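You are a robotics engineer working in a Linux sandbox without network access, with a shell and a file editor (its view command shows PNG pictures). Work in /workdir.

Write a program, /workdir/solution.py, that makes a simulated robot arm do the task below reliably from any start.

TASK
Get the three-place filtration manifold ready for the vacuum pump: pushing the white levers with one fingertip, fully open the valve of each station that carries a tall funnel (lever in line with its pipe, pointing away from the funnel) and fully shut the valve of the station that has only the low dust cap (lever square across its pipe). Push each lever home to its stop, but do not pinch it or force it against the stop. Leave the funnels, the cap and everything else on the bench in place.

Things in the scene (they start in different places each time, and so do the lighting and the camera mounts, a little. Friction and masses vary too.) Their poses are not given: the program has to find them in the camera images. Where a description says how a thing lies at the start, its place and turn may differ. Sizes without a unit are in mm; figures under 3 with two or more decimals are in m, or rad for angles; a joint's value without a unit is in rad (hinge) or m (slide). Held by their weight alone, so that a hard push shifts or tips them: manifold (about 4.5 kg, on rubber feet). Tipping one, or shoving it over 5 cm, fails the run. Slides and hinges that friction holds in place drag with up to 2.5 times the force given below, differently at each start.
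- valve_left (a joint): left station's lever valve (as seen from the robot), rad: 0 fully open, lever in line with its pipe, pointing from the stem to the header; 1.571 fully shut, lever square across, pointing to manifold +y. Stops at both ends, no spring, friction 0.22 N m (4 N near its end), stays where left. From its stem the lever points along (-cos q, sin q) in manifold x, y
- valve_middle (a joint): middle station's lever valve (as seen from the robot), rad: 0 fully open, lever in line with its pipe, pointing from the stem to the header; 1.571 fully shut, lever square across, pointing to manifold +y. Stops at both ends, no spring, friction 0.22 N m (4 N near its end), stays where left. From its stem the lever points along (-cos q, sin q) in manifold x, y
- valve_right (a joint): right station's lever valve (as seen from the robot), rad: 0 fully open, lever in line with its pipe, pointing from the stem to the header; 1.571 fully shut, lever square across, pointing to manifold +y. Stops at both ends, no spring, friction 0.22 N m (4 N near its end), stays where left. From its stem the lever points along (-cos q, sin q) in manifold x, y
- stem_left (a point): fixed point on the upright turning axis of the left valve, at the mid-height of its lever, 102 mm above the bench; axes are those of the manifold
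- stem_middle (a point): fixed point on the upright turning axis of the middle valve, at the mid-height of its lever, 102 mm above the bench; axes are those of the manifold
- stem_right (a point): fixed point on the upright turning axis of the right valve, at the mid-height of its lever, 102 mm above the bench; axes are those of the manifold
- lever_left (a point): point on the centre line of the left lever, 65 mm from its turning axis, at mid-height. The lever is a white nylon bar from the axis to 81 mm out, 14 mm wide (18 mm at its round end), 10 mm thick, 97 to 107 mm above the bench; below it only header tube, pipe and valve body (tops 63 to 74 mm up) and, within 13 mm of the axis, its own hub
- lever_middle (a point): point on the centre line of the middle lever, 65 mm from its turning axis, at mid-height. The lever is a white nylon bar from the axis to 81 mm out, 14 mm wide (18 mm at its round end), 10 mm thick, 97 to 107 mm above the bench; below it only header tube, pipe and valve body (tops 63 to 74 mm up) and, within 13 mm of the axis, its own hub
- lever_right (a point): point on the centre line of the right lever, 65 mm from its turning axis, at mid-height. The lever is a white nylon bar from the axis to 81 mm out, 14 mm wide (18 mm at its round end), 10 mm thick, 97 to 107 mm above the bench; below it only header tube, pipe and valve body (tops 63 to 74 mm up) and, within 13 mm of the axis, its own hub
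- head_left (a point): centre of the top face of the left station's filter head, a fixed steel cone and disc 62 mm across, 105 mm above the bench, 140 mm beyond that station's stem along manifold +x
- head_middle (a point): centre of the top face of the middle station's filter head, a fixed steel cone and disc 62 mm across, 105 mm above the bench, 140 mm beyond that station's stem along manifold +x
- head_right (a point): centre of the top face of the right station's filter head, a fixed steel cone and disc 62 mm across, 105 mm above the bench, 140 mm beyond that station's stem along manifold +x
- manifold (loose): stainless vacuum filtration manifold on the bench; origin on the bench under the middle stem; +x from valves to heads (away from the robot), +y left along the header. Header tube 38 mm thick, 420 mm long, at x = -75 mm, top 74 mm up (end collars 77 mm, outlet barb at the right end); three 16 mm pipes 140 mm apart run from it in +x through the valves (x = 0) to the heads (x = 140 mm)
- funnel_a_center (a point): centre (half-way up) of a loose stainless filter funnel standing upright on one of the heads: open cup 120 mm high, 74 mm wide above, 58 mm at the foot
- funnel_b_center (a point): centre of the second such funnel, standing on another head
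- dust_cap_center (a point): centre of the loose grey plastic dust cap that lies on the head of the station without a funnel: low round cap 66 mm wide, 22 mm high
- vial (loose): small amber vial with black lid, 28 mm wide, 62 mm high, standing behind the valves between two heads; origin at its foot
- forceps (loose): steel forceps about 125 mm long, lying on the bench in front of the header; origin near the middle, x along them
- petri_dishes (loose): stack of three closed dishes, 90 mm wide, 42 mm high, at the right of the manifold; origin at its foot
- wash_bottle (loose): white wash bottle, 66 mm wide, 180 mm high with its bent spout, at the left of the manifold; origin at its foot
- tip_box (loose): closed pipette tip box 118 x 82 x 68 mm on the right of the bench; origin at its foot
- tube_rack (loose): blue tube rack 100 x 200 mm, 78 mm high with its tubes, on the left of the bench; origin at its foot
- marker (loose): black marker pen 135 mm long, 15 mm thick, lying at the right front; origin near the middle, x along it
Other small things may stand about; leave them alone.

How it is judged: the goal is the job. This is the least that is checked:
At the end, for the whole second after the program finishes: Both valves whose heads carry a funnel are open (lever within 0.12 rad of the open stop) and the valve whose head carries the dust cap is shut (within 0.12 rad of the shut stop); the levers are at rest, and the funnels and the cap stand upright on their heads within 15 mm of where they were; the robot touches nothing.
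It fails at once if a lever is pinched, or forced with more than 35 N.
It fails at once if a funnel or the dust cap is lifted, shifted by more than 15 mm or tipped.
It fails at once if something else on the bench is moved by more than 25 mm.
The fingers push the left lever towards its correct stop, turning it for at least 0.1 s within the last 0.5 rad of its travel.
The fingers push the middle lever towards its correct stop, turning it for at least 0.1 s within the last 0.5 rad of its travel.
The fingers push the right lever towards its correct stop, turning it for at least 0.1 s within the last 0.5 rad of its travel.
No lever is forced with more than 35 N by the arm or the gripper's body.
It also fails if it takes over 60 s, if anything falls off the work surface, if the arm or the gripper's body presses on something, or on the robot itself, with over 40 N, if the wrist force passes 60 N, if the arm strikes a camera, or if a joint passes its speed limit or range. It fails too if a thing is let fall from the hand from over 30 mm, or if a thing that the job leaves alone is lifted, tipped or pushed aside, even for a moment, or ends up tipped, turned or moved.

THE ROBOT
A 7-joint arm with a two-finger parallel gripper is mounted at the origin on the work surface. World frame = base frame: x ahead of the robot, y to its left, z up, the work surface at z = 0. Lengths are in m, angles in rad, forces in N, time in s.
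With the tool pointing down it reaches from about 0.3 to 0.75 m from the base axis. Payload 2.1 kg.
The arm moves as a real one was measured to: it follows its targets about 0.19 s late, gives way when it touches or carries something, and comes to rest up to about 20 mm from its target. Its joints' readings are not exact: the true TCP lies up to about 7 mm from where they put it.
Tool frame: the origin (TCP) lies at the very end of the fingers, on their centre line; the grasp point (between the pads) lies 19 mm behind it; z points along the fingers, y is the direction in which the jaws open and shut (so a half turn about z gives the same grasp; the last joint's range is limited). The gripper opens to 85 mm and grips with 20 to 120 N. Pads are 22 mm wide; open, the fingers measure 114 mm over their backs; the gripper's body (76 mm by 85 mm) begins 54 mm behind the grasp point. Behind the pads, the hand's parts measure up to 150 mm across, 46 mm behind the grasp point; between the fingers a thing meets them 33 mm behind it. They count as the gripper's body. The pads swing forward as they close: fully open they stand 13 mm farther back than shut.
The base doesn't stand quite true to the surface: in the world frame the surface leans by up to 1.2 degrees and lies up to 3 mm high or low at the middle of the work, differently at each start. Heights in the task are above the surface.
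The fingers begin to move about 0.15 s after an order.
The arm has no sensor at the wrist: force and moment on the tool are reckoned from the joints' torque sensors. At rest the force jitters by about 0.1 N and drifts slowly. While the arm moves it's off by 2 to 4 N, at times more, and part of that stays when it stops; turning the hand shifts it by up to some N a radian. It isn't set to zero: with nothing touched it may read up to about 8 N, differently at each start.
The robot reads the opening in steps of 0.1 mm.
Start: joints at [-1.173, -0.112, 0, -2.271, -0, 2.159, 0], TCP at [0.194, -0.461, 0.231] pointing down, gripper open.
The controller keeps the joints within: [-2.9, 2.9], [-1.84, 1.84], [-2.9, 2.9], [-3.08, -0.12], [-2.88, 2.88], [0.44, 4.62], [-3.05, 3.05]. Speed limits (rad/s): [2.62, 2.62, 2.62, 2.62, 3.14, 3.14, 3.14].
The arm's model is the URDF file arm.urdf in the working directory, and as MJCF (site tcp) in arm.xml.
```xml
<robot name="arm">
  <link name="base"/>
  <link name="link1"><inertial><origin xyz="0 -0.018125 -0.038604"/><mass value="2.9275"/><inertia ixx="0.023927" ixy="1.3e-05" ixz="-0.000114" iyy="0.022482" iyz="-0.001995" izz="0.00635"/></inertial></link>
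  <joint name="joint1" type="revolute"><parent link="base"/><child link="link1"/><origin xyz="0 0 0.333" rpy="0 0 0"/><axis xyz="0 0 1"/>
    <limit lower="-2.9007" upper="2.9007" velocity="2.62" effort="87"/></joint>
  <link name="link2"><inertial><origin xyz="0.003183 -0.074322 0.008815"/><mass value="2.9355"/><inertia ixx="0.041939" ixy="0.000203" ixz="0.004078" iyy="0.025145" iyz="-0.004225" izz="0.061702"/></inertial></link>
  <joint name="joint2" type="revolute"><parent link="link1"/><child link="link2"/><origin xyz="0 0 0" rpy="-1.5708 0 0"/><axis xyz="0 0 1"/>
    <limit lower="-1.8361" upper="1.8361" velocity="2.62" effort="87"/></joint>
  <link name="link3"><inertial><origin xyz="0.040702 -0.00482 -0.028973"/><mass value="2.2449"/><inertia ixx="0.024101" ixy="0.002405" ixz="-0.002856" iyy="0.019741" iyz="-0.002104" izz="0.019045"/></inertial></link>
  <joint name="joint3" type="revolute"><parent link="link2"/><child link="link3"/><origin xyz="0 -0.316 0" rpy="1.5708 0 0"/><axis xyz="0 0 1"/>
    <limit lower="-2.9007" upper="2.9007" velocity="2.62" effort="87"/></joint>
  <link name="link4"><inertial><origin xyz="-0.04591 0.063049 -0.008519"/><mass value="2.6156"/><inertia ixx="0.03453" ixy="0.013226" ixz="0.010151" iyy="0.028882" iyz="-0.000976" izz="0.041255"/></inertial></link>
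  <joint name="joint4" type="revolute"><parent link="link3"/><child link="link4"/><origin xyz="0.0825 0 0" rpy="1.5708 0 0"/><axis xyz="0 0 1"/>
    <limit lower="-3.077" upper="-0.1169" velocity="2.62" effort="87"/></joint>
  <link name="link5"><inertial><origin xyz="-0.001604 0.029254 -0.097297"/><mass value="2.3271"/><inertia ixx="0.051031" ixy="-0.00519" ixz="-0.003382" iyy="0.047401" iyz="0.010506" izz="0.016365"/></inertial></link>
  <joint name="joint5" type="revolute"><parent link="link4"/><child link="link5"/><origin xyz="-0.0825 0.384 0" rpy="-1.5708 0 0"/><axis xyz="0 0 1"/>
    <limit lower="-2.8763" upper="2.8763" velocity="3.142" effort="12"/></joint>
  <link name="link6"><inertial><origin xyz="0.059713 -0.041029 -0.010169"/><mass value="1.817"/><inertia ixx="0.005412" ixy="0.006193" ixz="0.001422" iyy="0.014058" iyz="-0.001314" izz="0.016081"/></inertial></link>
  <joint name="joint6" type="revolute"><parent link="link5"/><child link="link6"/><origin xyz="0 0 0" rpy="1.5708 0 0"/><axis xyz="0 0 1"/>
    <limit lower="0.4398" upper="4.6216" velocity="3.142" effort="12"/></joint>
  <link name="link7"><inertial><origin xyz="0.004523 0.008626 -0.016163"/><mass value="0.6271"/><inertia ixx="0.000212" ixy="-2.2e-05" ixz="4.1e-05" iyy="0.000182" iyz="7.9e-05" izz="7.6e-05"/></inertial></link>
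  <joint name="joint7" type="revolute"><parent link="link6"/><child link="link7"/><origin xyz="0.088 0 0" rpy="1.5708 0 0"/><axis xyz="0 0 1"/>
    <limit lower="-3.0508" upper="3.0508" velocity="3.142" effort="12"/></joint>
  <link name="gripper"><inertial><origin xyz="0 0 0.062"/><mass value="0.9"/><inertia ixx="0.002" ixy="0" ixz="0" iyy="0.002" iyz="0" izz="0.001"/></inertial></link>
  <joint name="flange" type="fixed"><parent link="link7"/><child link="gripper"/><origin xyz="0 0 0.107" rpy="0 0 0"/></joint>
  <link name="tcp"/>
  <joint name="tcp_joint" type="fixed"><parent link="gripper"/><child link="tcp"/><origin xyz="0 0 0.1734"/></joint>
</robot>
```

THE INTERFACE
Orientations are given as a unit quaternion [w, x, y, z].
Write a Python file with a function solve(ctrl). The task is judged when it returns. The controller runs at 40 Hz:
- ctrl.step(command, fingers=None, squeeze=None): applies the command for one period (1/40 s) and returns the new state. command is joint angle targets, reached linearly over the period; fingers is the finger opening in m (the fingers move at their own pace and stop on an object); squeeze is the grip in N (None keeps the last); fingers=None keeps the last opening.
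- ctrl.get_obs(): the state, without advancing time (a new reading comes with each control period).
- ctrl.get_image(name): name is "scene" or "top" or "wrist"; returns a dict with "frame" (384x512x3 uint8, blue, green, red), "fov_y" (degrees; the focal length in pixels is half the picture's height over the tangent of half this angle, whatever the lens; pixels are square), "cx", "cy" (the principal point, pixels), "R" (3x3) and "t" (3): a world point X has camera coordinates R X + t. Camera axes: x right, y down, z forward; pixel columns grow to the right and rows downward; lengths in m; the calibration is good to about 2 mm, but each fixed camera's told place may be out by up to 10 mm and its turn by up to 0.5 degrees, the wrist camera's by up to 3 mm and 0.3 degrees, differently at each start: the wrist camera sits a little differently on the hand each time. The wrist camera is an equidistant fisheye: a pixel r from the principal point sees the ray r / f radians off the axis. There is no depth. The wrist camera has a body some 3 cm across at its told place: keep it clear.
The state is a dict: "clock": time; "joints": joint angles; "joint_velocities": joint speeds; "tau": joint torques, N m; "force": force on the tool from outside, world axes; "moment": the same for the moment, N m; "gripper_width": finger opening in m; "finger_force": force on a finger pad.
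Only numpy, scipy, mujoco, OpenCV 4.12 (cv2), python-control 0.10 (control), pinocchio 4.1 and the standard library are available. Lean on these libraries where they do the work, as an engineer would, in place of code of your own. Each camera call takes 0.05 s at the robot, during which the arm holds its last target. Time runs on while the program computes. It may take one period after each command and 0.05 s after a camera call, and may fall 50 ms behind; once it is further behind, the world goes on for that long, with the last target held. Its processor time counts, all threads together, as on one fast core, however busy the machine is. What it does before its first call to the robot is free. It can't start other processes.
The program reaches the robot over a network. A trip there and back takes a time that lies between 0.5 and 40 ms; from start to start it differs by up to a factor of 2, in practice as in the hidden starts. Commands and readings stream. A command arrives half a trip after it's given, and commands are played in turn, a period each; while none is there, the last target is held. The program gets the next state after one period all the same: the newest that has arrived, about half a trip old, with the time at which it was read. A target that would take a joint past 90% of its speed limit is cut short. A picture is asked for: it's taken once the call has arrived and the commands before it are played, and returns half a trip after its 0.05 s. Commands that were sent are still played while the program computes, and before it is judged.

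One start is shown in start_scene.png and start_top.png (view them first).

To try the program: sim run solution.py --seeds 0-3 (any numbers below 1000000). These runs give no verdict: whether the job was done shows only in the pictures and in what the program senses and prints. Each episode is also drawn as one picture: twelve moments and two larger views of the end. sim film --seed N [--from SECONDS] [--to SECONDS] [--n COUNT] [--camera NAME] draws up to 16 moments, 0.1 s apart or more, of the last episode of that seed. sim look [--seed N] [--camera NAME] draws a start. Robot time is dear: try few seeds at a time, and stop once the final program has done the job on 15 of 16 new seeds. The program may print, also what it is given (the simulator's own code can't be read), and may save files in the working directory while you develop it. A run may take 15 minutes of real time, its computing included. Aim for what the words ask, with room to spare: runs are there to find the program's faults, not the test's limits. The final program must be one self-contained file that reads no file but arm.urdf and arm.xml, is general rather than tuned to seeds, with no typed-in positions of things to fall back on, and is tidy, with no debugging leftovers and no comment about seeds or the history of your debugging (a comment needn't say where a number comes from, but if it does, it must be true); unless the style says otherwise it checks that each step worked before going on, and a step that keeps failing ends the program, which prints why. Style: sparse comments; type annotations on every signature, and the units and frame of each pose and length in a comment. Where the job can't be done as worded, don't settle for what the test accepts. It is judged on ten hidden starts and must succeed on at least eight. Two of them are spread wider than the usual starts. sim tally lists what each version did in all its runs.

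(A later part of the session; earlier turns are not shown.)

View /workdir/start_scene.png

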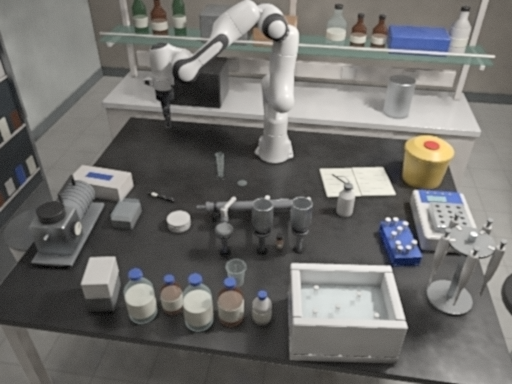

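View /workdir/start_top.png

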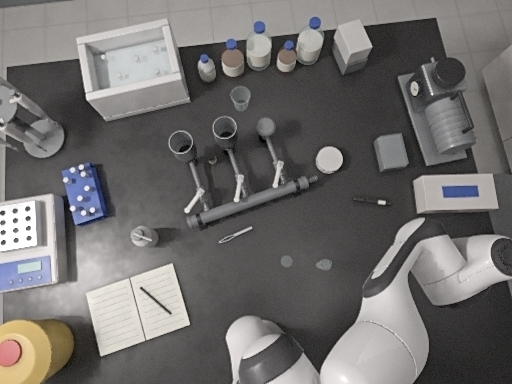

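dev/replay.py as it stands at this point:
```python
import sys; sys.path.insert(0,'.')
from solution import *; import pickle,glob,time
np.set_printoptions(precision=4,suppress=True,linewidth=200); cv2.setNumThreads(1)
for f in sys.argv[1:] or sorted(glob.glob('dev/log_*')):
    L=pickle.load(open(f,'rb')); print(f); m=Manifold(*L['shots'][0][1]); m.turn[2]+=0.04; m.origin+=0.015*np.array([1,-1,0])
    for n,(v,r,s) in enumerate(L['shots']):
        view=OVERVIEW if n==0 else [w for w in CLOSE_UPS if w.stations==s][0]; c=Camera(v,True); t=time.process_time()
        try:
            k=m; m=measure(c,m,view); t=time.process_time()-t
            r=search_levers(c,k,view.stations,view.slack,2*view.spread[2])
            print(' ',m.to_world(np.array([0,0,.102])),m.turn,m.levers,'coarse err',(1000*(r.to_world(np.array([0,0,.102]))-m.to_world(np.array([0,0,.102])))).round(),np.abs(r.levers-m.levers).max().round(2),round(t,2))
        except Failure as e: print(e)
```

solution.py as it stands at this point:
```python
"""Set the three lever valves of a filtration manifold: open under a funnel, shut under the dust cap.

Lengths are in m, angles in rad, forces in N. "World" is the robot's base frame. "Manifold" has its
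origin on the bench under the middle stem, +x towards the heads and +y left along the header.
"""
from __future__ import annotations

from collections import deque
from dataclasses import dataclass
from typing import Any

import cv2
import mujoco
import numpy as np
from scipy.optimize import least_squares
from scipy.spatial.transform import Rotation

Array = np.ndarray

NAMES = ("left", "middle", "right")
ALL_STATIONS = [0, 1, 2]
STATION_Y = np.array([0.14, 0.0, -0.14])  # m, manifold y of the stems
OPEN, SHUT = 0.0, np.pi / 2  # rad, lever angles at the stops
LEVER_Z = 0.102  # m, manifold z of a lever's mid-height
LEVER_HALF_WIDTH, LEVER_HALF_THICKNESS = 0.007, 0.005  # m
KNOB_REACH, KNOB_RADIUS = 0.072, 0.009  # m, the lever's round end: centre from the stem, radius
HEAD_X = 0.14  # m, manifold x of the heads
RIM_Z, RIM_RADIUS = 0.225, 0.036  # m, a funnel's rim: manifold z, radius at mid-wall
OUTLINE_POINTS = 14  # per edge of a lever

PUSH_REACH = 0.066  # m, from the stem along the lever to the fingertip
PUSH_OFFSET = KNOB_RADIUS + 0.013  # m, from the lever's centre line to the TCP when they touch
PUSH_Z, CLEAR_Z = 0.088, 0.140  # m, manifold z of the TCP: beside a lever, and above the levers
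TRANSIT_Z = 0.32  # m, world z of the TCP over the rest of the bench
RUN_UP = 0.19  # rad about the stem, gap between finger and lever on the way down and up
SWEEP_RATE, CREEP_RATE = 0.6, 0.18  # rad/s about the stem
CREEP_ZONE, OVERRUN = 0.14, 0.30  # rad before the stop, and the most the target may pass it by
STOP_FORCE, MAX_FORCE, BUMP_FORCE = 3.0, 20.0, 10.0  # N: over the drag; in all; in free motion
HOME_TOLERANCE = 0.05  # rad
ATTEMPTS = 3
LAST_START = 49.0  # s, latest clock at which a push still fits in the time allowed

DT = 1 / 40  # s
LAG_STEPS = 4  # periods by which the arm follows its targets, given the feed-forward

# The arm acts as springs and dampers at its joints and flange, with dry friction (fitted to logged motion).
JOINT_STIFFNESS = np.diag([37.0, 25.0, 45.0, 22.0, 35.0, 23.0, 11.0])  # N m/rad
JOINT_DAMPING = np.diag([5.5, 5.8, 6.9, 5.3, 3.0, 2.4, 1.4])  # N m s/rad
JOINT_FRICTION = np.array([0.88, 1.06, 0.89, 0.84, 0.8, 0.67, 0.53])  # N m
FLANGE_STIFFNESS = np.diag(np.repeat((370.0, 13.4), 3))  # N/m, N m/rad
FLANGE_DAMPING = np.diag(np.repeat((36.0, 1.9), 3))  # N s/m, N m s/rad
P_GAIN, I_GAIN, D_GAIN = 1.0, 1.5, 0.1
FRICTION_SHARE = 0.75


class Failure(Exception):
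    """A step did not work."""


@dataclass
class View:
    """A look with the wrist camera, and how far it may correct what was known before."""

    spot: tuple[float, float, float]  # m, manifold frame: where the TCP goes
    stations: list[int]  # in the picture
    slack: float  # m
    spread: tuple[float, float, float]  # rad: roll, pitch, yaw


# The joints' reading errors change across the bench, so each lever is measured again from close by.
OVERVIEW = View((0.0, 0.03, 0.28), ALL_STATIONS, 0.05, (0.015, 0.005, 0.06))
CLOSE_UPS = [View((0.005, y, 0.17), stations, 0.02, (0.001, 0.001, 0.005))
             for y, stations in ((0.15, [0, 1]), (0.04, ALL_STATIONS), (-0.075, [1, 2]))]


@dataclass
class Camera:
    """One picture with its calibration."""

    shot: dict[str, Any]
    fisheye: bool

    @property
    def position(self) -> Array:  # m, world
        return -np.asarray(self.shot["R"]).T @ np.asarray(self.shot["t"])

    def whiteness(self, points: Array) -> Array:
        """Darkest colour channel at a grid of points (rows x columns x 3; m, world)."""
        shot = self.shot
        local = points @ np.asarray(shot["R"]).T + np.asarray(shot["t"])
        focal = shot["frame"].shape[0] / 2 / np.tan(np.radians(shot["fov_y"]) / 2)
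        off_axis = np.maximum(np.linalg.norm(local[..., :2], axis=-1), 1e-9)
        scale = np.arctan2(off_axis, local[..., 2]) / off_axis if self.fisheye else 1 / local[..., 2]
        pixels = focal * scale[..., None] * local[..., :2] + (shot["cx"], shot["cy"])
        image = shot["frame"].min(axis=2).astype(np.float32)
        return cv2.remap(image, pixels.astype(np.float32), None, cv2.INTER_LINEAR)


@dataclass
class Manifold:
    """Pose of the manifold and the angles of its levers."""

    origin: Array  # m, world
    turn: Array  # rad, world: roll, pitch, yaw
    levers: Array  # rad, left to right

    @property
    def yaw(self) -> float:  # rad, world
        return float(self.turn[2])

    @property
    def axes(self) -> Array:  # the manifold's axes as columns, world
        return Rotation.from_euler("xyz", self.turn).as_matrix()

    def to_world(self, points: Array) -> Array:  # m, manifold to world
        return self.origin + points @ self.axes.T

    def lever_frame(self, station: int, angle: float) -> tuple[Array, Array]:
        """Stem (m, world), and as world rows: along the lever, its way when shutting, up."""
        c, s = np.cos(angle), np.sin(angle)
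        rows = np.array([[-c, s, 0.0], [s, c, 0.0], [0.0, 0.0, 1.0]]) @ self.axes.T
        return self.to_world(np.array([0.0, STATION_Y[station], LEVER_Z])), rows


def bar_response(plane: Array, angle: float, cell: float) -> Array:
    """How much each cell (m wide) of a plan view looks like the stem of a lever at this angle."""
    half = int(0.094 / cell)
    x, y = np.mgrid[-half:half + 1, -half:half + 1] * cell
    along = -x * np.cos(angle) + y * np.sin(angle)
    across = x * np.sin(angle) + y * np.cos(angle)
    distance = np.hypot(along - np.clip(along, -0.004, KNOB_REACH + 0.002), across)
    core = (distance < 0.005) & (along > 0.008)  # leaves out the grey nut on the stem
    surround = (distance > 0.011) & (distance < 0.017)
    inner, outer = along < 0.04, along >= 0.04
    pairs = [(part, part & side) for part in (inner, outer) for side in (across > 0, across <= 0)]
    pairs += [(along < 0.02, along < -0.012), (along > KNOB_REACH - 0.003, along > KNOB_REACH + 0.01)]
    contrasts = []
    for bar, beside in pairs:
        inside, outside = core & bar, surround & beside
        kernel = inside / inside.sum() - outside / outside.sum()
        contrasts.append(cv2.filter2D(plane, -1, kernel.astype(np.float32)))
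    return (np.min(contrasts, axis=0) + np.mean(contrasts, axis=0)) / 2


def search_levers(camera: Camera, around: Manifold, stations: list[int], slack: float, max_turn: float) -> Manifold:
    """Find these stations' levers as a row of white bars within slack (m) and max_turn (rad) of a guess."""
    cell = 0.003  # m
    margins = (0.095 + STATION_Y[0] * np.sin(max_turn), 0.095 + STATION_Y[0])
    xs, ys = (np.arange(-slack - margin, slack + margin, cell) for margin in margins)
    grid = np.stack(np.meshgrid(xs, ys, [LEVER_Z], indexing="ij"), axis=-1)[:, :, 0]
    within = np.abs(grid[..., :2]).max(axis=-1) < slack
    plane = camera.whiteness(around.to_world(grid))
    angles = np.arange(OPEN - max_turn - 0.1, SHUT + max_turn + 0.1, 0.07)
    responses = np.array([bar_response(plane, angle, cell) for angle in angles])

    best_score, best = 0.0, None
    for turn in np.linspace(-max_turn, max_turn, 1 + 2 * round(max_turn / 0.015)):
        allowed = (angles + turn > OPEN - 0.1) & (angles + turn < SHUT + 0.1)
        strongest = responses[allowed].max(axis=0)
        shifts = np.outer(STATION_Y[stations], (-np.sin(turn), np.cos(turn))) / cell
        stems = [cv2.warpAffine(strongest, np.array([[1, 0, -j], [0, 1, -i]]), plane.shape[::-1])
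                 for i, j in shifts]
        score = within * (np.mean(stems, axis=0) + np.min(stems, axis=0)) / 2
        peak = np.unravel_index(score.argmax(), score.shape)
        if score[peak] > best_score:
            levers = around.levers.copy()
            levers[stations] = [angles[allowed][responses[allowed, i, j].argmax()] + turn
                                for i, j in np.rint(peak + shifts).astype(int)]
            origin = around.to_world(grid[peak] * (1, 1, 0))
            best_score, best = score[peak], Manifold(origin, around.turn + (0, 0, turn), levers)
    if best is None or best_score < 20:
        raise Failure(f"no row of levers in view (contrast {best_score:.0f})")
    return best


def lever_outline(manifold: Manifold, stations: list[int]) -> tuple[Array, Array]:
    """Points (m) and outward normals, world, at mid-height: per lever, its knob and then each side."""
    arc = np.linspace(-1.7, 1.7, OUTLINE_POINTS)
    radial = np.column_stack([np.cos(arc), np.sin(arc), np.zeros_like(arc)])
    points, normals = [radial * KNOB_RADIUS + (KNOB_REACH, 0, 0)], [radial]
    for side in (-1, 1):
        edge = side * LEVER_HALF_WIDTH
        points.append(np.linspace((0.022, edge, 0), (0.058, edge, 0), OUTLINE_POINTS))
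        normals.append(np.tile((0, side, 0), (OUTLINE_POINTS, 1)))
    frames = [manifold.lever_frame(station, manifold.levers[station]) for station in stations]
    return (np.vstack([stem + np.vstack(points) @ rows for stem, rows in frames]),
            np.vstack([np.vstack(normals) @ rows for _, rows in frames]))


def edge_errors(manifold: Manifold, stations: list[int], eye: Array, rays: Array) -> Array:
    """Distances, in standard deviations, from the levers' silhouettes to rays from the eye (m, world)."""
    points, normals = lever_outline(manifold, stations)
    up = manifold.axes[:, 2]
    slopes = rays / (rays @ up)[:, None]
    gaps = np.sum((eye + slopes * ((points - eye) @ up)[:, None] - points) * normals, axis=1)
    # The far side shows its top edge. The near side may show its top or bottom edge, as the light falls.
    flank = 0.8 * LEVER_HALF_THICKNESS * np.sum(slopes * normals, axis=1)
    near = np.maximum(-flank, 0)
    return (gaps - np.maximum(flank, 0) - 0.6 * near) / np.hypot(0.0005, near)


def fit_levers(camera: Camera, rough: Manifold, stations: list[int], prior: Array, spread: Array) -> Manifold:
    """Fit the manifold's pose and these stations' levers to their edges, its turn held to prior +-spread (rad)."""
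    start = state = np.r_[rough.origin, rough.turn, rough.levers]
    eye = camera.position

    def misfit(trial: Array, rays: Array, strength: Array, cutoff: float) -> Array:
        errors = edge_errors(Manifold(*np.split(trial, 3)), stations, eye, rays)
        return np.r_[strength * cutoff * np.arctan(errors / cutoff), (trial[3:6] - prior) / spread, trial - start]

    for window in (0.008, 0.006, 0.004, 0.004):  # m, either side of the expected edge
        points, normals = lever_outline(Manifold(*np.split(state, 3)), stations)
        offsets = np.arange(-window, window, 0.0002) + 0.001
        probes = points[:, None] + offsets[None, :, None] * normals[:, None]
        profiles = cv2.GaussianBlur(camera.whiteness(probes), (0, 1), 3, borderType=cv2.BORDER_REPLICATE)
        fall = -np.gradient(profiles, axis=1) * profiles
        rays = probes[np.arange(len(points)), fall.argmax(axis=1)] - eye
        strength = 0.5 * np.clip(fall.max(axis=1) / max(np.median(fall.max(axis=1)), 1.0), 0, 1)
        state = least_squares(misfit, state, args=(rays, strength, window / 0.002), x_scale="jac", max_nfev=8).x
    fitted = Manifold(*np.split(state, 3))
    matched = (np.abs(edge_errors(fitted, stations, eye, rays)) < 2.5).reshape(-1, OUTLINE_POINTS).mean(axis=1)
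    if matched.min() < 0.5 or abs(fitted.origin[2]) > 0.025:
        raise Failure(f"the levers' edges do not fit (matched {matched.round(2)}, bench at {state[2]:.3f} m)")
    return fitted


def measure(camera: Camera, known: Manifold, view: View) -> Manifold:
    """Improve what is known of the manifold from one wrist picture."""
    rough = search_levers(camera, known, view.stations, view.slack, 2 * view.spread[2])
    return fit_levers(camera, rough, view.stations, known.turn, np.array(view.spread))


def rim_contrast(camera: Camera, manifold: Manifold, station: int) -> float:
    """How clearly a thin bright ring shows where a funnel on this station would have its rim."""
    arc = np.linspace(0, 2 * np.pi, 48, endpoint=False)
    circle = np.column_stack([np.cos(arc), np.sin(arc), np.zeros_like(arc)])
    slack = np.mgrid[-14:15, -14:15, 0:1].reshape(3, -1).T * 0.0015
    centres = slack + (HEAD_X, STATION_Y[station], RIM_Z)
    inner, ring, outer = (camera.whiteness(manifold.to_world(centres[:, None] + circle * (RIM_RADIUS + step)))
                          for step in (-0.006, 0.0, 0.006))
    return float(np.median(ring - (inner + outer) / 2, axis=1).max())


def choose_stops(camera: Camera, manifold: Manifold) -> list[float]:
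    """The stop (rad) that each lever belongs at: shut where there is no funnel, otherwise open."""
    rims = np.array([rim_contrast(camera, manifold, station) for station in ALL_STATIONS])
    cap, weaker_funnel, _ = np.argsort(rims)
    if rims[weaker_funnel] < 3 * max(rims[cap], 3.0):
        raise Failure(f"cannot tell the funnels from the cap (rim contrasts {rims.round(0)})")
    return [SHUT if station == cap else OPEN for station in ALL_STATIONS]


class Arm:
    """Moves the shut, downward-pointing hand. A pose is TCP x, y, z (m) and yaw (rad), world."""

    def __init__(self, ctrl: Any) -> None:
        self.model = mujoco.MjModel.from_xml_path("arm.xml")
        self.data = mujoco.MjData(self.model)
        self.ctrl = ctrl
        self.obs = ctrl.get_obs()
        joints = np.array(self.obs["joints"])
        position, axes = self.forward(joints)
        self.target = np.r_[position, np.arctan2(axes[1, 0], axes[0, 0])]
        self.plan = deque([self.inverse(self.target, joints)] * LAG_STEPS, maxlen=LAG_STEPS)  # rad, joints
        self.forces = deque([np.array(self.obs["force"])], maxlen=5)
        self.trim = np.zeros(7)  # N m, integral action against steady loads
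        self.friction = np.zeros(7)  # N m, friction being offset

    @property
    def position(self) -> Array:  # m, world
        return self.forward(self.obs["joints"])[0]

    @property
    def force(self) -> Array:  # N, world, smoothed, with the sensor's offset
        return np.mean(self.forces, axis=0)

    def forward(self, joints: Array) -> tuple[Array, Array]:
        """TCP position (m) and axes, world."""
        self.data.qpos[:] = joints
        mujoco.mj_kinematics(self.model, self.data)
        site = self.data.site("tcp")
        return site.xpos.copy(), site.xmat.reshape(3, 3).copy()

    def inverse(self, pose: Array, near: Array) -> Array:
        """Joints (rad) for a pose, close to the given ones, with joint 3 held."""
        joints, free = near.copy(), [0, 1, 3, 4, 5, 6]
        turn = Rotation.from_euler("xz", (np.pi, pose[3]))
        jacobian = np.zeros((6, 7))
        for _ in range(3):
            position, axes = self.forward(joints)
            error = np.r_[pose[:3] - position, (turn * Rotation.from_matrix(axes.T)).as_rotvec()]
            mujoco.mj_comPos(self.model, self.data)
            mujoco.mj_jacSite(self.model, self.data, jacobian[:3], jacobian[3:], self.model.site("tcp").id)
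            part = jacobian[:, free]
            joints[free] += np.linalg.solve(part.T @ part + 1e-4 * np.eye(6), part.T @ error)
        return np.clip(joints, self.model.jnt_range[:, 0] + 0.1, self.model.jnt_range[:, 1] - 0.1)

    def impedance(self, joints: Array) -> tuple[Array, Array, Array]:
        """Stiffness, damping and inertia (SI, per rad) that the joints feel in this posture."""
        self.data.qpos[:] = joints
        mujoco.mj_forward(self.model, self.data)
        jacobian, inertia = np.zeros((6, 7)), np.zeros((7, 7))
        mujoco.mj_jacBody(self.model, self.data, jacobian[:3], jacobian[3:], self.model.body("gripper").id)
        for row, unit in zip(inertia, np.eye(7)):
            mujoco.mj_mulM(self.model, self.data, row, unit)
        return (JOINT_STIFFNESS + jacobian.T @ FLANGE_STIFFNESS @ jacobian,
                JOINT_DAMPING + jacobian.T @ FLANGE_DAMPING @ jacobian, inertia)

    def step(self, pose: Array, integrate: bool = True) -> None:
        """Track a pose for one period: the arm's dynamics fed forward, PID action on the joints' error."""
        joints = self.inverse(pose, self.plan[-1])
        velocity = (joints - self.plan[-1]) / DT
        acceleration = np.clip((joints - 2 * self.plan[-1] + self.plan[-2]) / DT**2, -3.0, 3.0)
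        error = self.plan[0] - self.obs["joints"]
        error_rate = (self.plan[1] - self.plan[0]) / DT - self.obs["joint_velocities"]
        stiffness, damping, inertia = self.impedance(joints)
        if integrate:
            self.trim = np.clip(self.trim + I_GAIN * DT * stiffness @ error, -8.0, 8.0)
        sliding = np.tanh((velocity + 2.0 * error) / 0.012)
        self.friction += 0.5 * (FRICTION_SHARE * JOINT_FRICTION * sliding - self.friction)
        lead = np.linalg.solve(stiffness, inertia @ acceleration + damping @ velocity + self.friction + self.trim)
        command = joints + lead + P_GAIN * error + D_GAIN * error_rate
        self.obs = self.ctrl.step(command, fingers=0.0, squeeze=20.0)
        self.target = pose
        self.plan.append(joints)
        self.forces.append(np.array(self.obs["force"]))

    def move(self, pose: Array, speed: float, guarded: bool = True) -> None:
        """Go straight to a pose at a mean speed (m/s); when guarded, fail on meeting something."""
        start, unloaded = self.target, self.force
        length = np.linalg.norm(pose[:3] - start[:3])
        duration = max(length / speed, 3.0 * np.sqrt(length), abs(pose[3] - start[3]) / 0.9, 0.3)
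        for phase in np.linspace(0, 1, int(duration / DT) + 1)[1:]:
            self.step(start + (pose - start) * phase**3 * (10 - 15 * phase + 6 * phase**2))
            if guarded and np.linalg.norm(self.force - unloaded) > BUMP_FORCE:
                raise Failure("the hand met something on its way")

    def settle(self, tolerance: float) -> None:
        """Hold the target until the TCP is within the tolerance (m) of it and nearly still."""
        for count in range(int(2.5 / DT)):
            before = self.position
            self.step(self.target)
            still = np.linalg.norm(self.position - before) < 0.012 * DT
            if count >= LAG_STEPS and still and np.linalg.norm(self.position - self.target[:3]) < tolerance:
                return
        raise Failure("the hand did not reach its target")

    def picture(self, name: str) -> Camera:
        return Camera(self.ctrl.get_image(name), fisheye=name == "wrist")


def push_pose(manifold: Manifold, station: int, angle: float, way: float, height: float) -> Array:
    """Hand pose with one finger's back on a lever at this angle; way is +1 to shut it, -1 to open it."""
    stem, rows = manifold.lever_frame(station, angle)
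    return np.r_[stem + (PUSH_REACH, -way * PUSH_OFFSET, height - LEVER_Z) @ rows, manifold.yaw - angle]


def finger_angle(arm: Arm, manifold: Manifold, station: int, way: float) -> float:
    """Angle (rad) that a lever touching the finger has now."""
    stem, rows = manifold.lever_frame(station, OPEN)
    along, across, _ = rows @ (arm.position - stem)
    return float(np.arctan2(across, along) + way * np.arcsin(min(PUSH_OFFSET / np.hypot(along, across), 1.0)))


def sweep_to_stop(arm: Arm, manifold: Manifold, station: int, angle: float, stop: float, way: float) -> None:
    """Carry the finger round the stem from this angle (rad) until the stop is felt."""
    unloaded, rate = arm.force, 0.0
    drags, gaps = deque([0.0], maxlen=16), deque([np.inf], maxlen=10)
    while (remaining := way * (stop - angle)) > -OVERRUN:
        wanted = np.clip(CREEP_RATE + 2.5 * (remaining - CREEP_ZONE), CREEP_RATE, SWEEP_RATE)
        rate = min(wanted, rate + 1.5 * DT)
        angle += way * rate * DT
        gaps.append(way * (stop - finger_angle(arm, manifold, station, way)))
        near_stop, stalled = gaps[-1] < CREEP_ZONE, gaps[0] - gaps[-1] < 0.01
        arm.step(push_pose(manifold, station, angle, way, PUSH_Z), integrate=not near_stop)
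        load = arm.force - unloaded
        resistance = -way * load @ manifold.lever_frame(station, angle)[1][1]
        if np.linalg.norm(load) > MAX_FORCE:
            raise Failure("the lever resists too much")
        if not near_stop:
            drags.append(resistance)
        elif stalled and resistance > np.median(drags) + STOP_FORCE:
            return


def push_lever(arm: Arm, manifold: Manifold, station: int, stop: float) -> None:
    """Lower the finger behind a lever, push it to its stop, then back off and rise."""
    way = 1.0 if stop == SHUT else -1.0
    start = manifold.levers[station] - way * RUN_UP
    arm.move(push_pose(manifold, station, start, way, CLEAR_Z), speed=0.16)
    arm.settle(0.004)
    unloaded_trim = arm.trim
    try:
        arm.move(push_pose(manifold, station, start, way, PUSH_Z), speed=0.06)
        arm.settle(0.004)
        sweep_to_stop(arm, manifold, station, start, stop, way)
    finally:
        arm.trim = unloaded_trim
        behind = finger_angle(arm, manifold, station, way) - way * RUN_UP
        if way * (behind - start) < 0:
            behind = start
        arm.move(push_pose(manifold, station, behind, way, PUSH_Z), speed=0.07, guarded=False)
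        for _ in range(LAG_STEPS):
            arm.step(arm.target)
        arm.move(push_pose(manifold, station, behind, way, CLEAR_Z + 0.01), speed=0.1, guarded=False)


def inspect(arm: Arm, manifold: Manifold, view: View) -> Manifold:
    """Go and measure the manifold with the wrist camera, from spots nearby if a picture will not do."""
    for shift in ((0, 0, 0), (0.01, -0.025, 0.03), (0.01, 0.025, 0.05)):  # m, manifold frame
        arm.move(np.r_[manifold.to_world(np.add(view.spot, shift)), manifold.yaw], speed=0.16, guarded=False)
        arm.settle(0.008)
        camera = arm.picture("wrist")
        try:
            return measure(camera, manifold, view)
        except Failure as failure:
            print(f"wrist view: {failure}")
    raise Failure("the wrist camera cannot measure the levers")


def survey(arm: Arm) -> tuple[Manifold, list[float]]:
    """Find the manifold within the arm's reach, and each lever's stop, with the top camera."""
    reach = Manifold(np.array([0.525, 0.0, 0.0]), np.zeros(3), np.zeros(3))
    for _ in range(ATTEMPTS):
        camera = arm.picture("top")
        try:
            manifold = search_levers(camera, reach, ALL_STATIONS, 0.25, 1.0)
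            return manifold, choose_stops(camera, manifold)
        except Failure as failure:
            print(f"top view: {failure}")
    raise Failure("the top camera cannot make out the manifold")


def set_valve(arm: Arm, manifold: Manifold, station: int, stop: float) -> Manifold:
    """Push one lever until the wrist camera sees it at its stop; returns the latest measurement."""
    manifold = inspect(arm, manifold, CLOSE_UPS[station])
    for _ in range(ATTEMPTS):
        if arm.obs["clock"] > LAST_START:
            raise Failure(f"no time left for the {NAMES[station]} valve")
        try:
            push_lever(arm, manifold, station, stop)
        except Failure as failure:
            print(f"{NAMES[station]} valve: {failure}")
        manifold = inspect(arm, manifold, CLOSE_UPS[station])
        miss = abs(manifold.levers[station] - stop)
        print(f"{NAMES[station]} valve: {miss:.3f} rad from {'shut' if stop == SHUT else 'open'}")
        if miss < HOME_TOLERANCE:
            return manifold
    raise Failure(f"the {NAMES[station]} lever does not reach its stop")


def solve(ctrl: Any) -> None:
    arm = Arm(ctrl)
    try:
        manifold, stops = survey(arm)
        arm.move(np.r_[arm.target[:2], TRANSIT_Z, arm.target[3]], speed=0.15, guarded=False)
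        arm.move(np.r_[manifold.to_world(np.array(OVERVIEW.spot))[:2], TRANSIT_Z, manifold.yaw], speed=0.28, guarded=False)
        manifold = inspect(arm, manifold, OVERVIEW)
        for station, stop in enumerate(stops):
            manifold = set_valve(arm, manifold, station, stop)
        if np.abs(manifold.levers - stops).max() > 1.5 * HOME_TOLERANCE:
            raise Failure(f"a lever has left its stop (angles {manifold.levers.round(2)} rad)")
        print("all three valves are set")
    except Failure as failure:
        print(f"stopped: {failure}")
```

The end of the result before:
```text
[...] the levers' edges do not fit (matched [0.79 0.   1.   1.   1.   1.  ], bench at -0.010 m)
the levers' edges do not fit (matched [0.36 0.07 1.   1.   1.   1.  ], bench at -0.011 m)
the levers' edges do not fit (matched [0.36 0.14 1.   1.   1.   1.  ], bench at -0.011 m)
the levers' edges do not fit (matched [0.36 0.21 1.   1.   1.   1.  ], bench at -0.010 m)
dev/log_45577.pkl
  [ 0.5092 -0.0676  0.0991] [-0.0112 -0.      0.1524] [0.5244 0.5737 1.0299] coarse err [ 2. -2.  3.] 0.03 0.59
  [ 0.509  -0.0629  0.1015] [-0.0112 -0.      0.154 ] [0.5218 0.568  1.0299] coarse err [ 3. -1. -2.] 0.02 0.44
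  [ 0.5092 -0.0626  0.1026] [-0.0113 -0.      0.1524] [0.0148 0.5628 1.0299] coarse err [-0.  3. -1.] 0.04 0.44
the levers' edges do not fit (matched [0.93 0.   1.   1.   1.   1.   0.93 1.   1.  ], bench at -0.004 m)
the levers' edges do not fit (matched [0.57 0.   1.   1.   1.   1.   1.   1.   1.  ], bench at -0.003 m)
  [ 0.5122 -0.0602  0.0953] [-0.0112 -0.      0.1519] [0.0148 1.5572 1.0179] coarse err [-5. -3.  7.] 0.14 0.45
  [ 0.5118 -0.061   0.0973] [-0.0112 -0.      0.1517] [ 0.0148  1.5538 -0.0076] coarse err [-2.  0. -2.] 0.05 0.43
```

```bash
cd /workdir; sed -i 's/flank = 0.8 \* LEVER_HALF/flank = -0.8 * LEVER_HALF/' solution.py; export OMP_NUM_THREADS=1 OPENBLAS_NUM_THREADS=1; python dev/replay.py
```

```text
dev/log_234756.pkl
  [ 0.5237 -0.124   0.0977] [-0.0146 -0.0001 -0.5024] [0.8437 0.6084 0.7045] coarse err [ 0. -2.  4.] 0.07 0.6
  [ 0.5247 -0.1181  0.1002] [-0.0146 -0.0001 -0.4997] [0.839  0.5964 0.7045] coarse err [ 1. -4. -3.] 0.04 0.44
  [ 0.5248 -0.118   0.1004] [-0.0146 -0.0001 -0.4985] [0.8374 0.5915 0.7045] coarse err [ 2. -4. -0.] 0.03 0.44
  [ 0.5253 -0.1186  0.1002] [-0.0146 -0.0001 -0.4989] [0.0093 0.5835 0.7045] coarse err [ 1. -4.  0.] 0.02 0.48
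  [ 0.5256 -0.1183  0.0981] [-0.0147 -0.0001 -0.4984] [0.0085 0.6    0.7069] coarse err [ 0. -1.  2.] 0.02 0.46
  [ 0.5257 -0.1189  0.0979] [-0.0148 -0.0001 -0.4987] [0.0102 0.0045 0.7052] coarse err [0. 0. 0.] 0.05 0.47
  [ 0.5261 -0.1187  0.0946] [-0.0147 -0.0001 -0.4985] [0.0102 0.0133 0.7132] coarse err [-2.  1.  3.] 0.1 0.42
dev/log_242797.pkl
  [ 0.5238 -0.1237  0.0976] [-0.0142 -0.0002 -0.5015] [0.8442 0.6069 0.702 ] coarse err [ 0. -2.  4.] 0.07 0.63
  [ 0.5248 -0.1179  0.1001] [-0.0142 -0.0002 -0.4993] [0.8359 0.5929 0.702 ] coarse err [ 1. -3. -3.] 0.03 0.42
  [ 0.5251 -0.1184  0.1002] [-0.0143 -0.0002 -0.4991] [0.0105 0.5855 0.702 ] coarse err [ 0.  0. -0.] 0.03 0.41
  [ 0.5256 -0.1187  0.0982] [-0.0143 -0.0002 -0.4984] [0.0061 0.5997 0.7083] coarse err [ 0. -0.  2.] 0.02 0.45
  [ 0.5255 -0.1187  0.098 ] [-0.0144 -0.0002 -0.4987] [0.012  0.0068 0.7074] coarse err [ 3. -2.  0.] 0.05 0.48
  [ 0.5262 -0.119   0.0942] [-0.0144 -0.0002 -0.4987] [0.012  0.0175 0.7119] coarse err [-3.  1.  4.] 0.1 0.42
  [ 0.5273 -0.1183  0.0918] [-0.0144 -0.0002 -0.4983] [0.012  0.0224 1.5901] coarse err [-2.  3.  2.] 0.05 0.4
  [ 0.5271 -0.1179  0.0921] [-0.0143 -0.0002 -0.4981] [0.012  0.0158 1.5946] coarse err [-0.  3. -0.] 0.05 0.44
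  [ 0.5272 -0.1179  0.0919] [-0.0143 -0.0002 -0.4982] [0.012  0.0185 1.5939] coarse err [-1.  4.  0.] 0.05 0.47
dev/log_45577.pkl
  [ 0.5091 -0.0676  0.0945] [-0.0102  0.0002  0.1537] [0.5238 0.5758 1.0268] coarse err [ 2. -2.  8.] 0.03 0.56
  [ 0.5096 -0.0619  0.0964] [-0.0102  0.0002  0.1576] [0.5114 0.5547 1.0268] coarse err [ 3. -2. -2.] 0.03 0.39
  [ 0.5103 -0.0619  0.0966] [-0.0102  0.0002  0.1595] [0.0138 0.547  1.0268] coarse err [-0.  0. -0.] 0.03 0.38
  [ 0.51   -0.0618  0.0948] [-0.0103  0.0002  0.1583] [0.0251 0.5716 1.0264] coarse err [1. 0. 2.] 0.02 0.4
  [ 0.5092 -0.0611  0.0953] [-0.0103  0.0003  0.1582] [0.0011 1.591  1.037 ] coarse err [ 1.  2. -1.] 0.03 0.41
  [ 0.51   -0.0611  0.0939] [-0.0103  0.0003  0.1599] [0.0011 1.5804 1.0403] coarse err [-0.  0.  1.] 0.05 0.4
  [ 0.5099 -0.0604  0.0938] [-0.0103  0.0003  0.1625] [ 0.0011  1.5849 -0.0122] coarse err [ 1. -1.  0.] 0.05 0.4
```

```bash
cd /workdir; cat > dev/nut.py <<'E'
import sys; sys.path.insert(0,'.')
from solution import *; import solution as S; import pickle,glob,time
np.set_printoptions(precision=1,suppress=True,linewidth=200); cv2.setNumThreads(1)
tiles=[]; data=[]
for f in sorted(glob.glob('dev/log_*')):
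    L=pickle.load(open(f,'rb')); m=Manifold(*L['shots'][0][1]); print(f)
    for n,(v,r,s) in enumerate(L['shots'][:7]):
        view=OVERVIEW if n==0 else [w for w in CLOSE_UPS if w.stations==s][0]; c=Camera(v,True); m=measure(c,m,view)
        rays=[]
        for st in s:
            g=np.mgrid[-60:61,-60:61,0:1].reshape(3,-1).T.reshape(121,121,3)*0.00025+(0,STATION_Y[st],0.114)
            W=m.to_world(g); im=c.whiteness(W); u=np.median(im[54:67,54:67]); w=np.percentile(im[30:91,30:91],85)
            mask=((im<(u+w)/2)).astype(np.uint8); mask=cv2.morphologyEx(mask,cv2.MORPH_OPEN,cv2.getStructuringElement(2,(21,21)))
            _,lab=cv2.connectedComponents(mask); b=lab==lab[60,60]; ok=b.sum()<2500
            rays.append(W[b].mean(0)-c.position if ok else np.nan*np.ones(3)); tiles.append(im.astype(np.uint8))
        rays=np.array(rays); up=m.axes[:,2]
        H=0.14*(len(s)-1)/np.linalg.norm(rays[0]/(rays[0]@up)-rays[-1]/(rays[-1]@up)); zn=(c.position-m.origin)@up-H
        P=(c.position-rays/(rays@up)[:,None]*H-m.origin)@m.axes; P[:,1]-=STATION_Y[s]
        print(s,'nut z in fitted frame %.1f'%(zn*1000),'world z at own %.1f'%(1000*(c.position[2]-H)),'x',P[:,0]*1000,'y',P[:,1]*1000)
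        if np.isfinite(H): data.append((v,s,m,rays))
pickle.dump(data,open('dev/nuts.pkl','wb'))
tiles+=[tiles[0]*0]*(-len(tiles)%13); cv2.imwrite('dev/m.png',np.vstack([np.hstack(tiles[i:i+13]) for i in range(0,len(tiles),13)]))
E
python dev/nut.py
```

View /workdir/dev/m.png

```text
dev/log_234756.pkl
[0, 1, 2] nut z in fitted frame nan world z at own nan x [nan nan nan] y [nan nan nan]
[0, 1] nut z in fitted frame nan world z at own nan x [nan nan] y [nan nan]
[0, 1] nut z in fitted frame nan world z at own nan x [nan nan] y [nan nan]
[0, 1] nut z in fitted frame nan world z at own nan x [nan nan] y [nan nan]
[0, 1, 2] nut z in fitted frame nan world z at own nan x [nan nan nan] y [nan nan nan]
[0, 1, 2] nut z in fitted frame nan world z at own nan x [nan nan nan] y [nan nan nan]
[1, 2] nut z in fitted frame nan world z at own nan x [nan nan] y [nan nan]
dev/log_242797.pkl
[0, 1, 2] nut z in fitted frame nan world z at own nan x [nan nan nan] y [nan nan nan]
[0, 1] nut z in fitted frame nan world z at own nan x [nan nan] y [nan nan]
[0, 1] nut z in fitted frame nan world z at own nan x [nan nan] y [nan nan]
[0, 1, 2] nut z in fitted frame nan world z at own nan x [nan nan nan] y [nan nan nan]
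[0, 1, 2] nut z in fitted frame nan world z at own nan x [nan nan nan] y [nan nan nan]
[1, 2] nut z in fitted frame nan world z at own nan x [nan nan] y [nan nan]
[1, 2] nut z in fitted frame nan world z at own nan x [nan nan] y [nan nan]
dev/log_45577.pkl
[0, 1, 2] nut z in fitted frame nan world z at own nan x [nan nan nan] y [nan nan nan]
[0, 1] nut z in fitted frame nan world z at own nan x [nan nan] y [nan nan]
[0, 1] nut z in fitted frame nan world z at own nan x [nan nan] y [nan nan]
[0, 1, 2] nut z in fitted frame nan world z at own nan x [nan nan nan] y [nan nan nan]
[0, 1, 2] nut z in fitted frame nan world z at own nan x [nan nan nan] y [nan nan nan]
[1, 2] nut z in fitted frame nan world z at own nan x [nan nan] y [nan nan]
[1, 2] nut z in fitted frame nan world z at own nan x [nan nan] y [nan nan]
```

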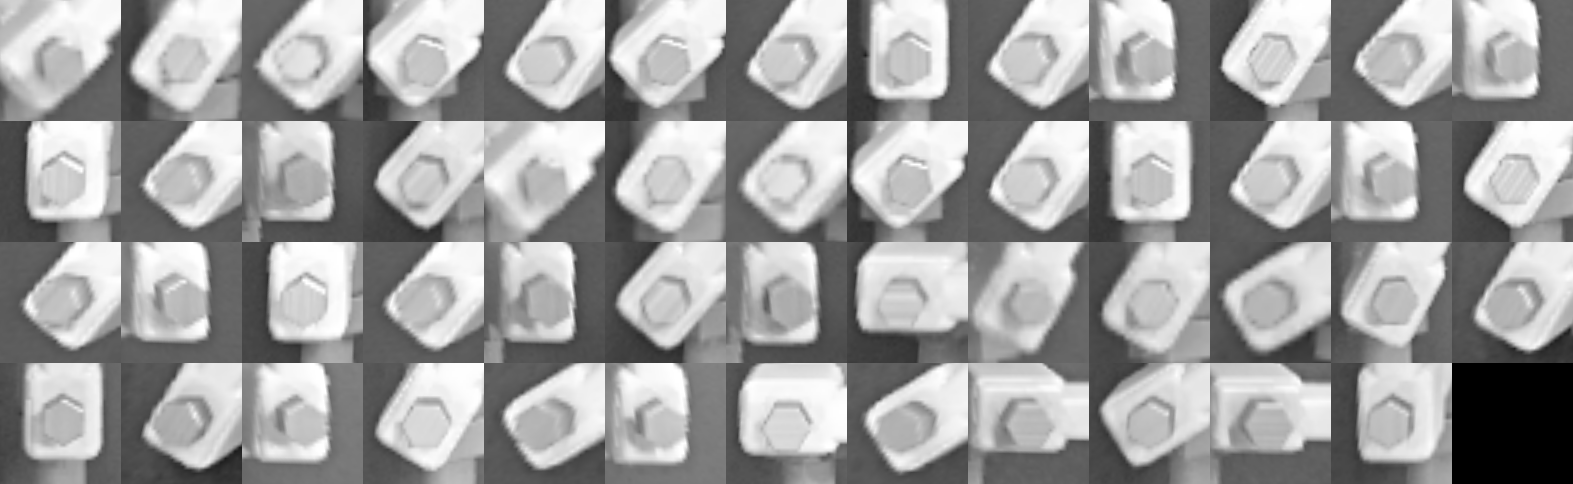

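```bash
cd /workdir; cat > dev/edge.py <<'E'
import sys; sys.path.insert(0,'.')
from solution import *; import solution as S; import pickle,glob,time
import matplotlib; matplotlib.use('Agg'); import matplotlib.pyplot as plt
cv2.setNumThreads(1); fig,ax=plt.subplots(2,2,figsize=(16,11)); ax=ax.ravel(); _e=S.edge_errors; last=[]
def e(*a): last[:]=a; return _e(*a)
S.edge_errors=e
for f in sorted(glob.glob('dev/log_*')):
    L=pickle.load(open(f,'rb')); m=Manifold(*L['shots'][0][1])
    for n,(v,r,s) in enumerate(L['shots'][:7]):
        view=OVERVIEW if n==0 else [w for w in CLOSE_UPS if w.stations==s][0]; c=Camera(v,True); m=measure(c,m,view)
        _,_,eye,rays=last; points, normals = lever_outline(m, s); up = m.axes[:, 2]; slopes = rays / (rays @ up)[:, None]
        g=1000*np.sum((eye + slopes * ((points - eye) @ up)[:, None] - points) * normals, axis=1).reshape(-1,3,14); sl=-np.sum(slopes*normals,1).reshape(-1,3,14)
        col='r' if n==0 else 'b'
        ax[0].plot(np.abs(sl[:,1]-sl[:,2]).mean(1)/2,np.median(g[:,1]+g[:,2],1),col+'o'); ax[1].plot(sl[:,1:].ravel(),g[:,1:].ravel(),col+'.',ms=2); ax[2].plot(sl[:,0].ravel(),g[:,0].ravel(),col+'.',ms=2)
        ax[3].plot(np.linspace(-1.7,1.7,14),(g[:,0]-4*np.abs(sl[:,0])).T,col+'.',ms=2)
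for a in ax: a.grid()
plt.tight_layout(); plt.savefig('dev/g.png',dpi=80)
E
python dev/edge.py
```

View /workdir/dev/g.png

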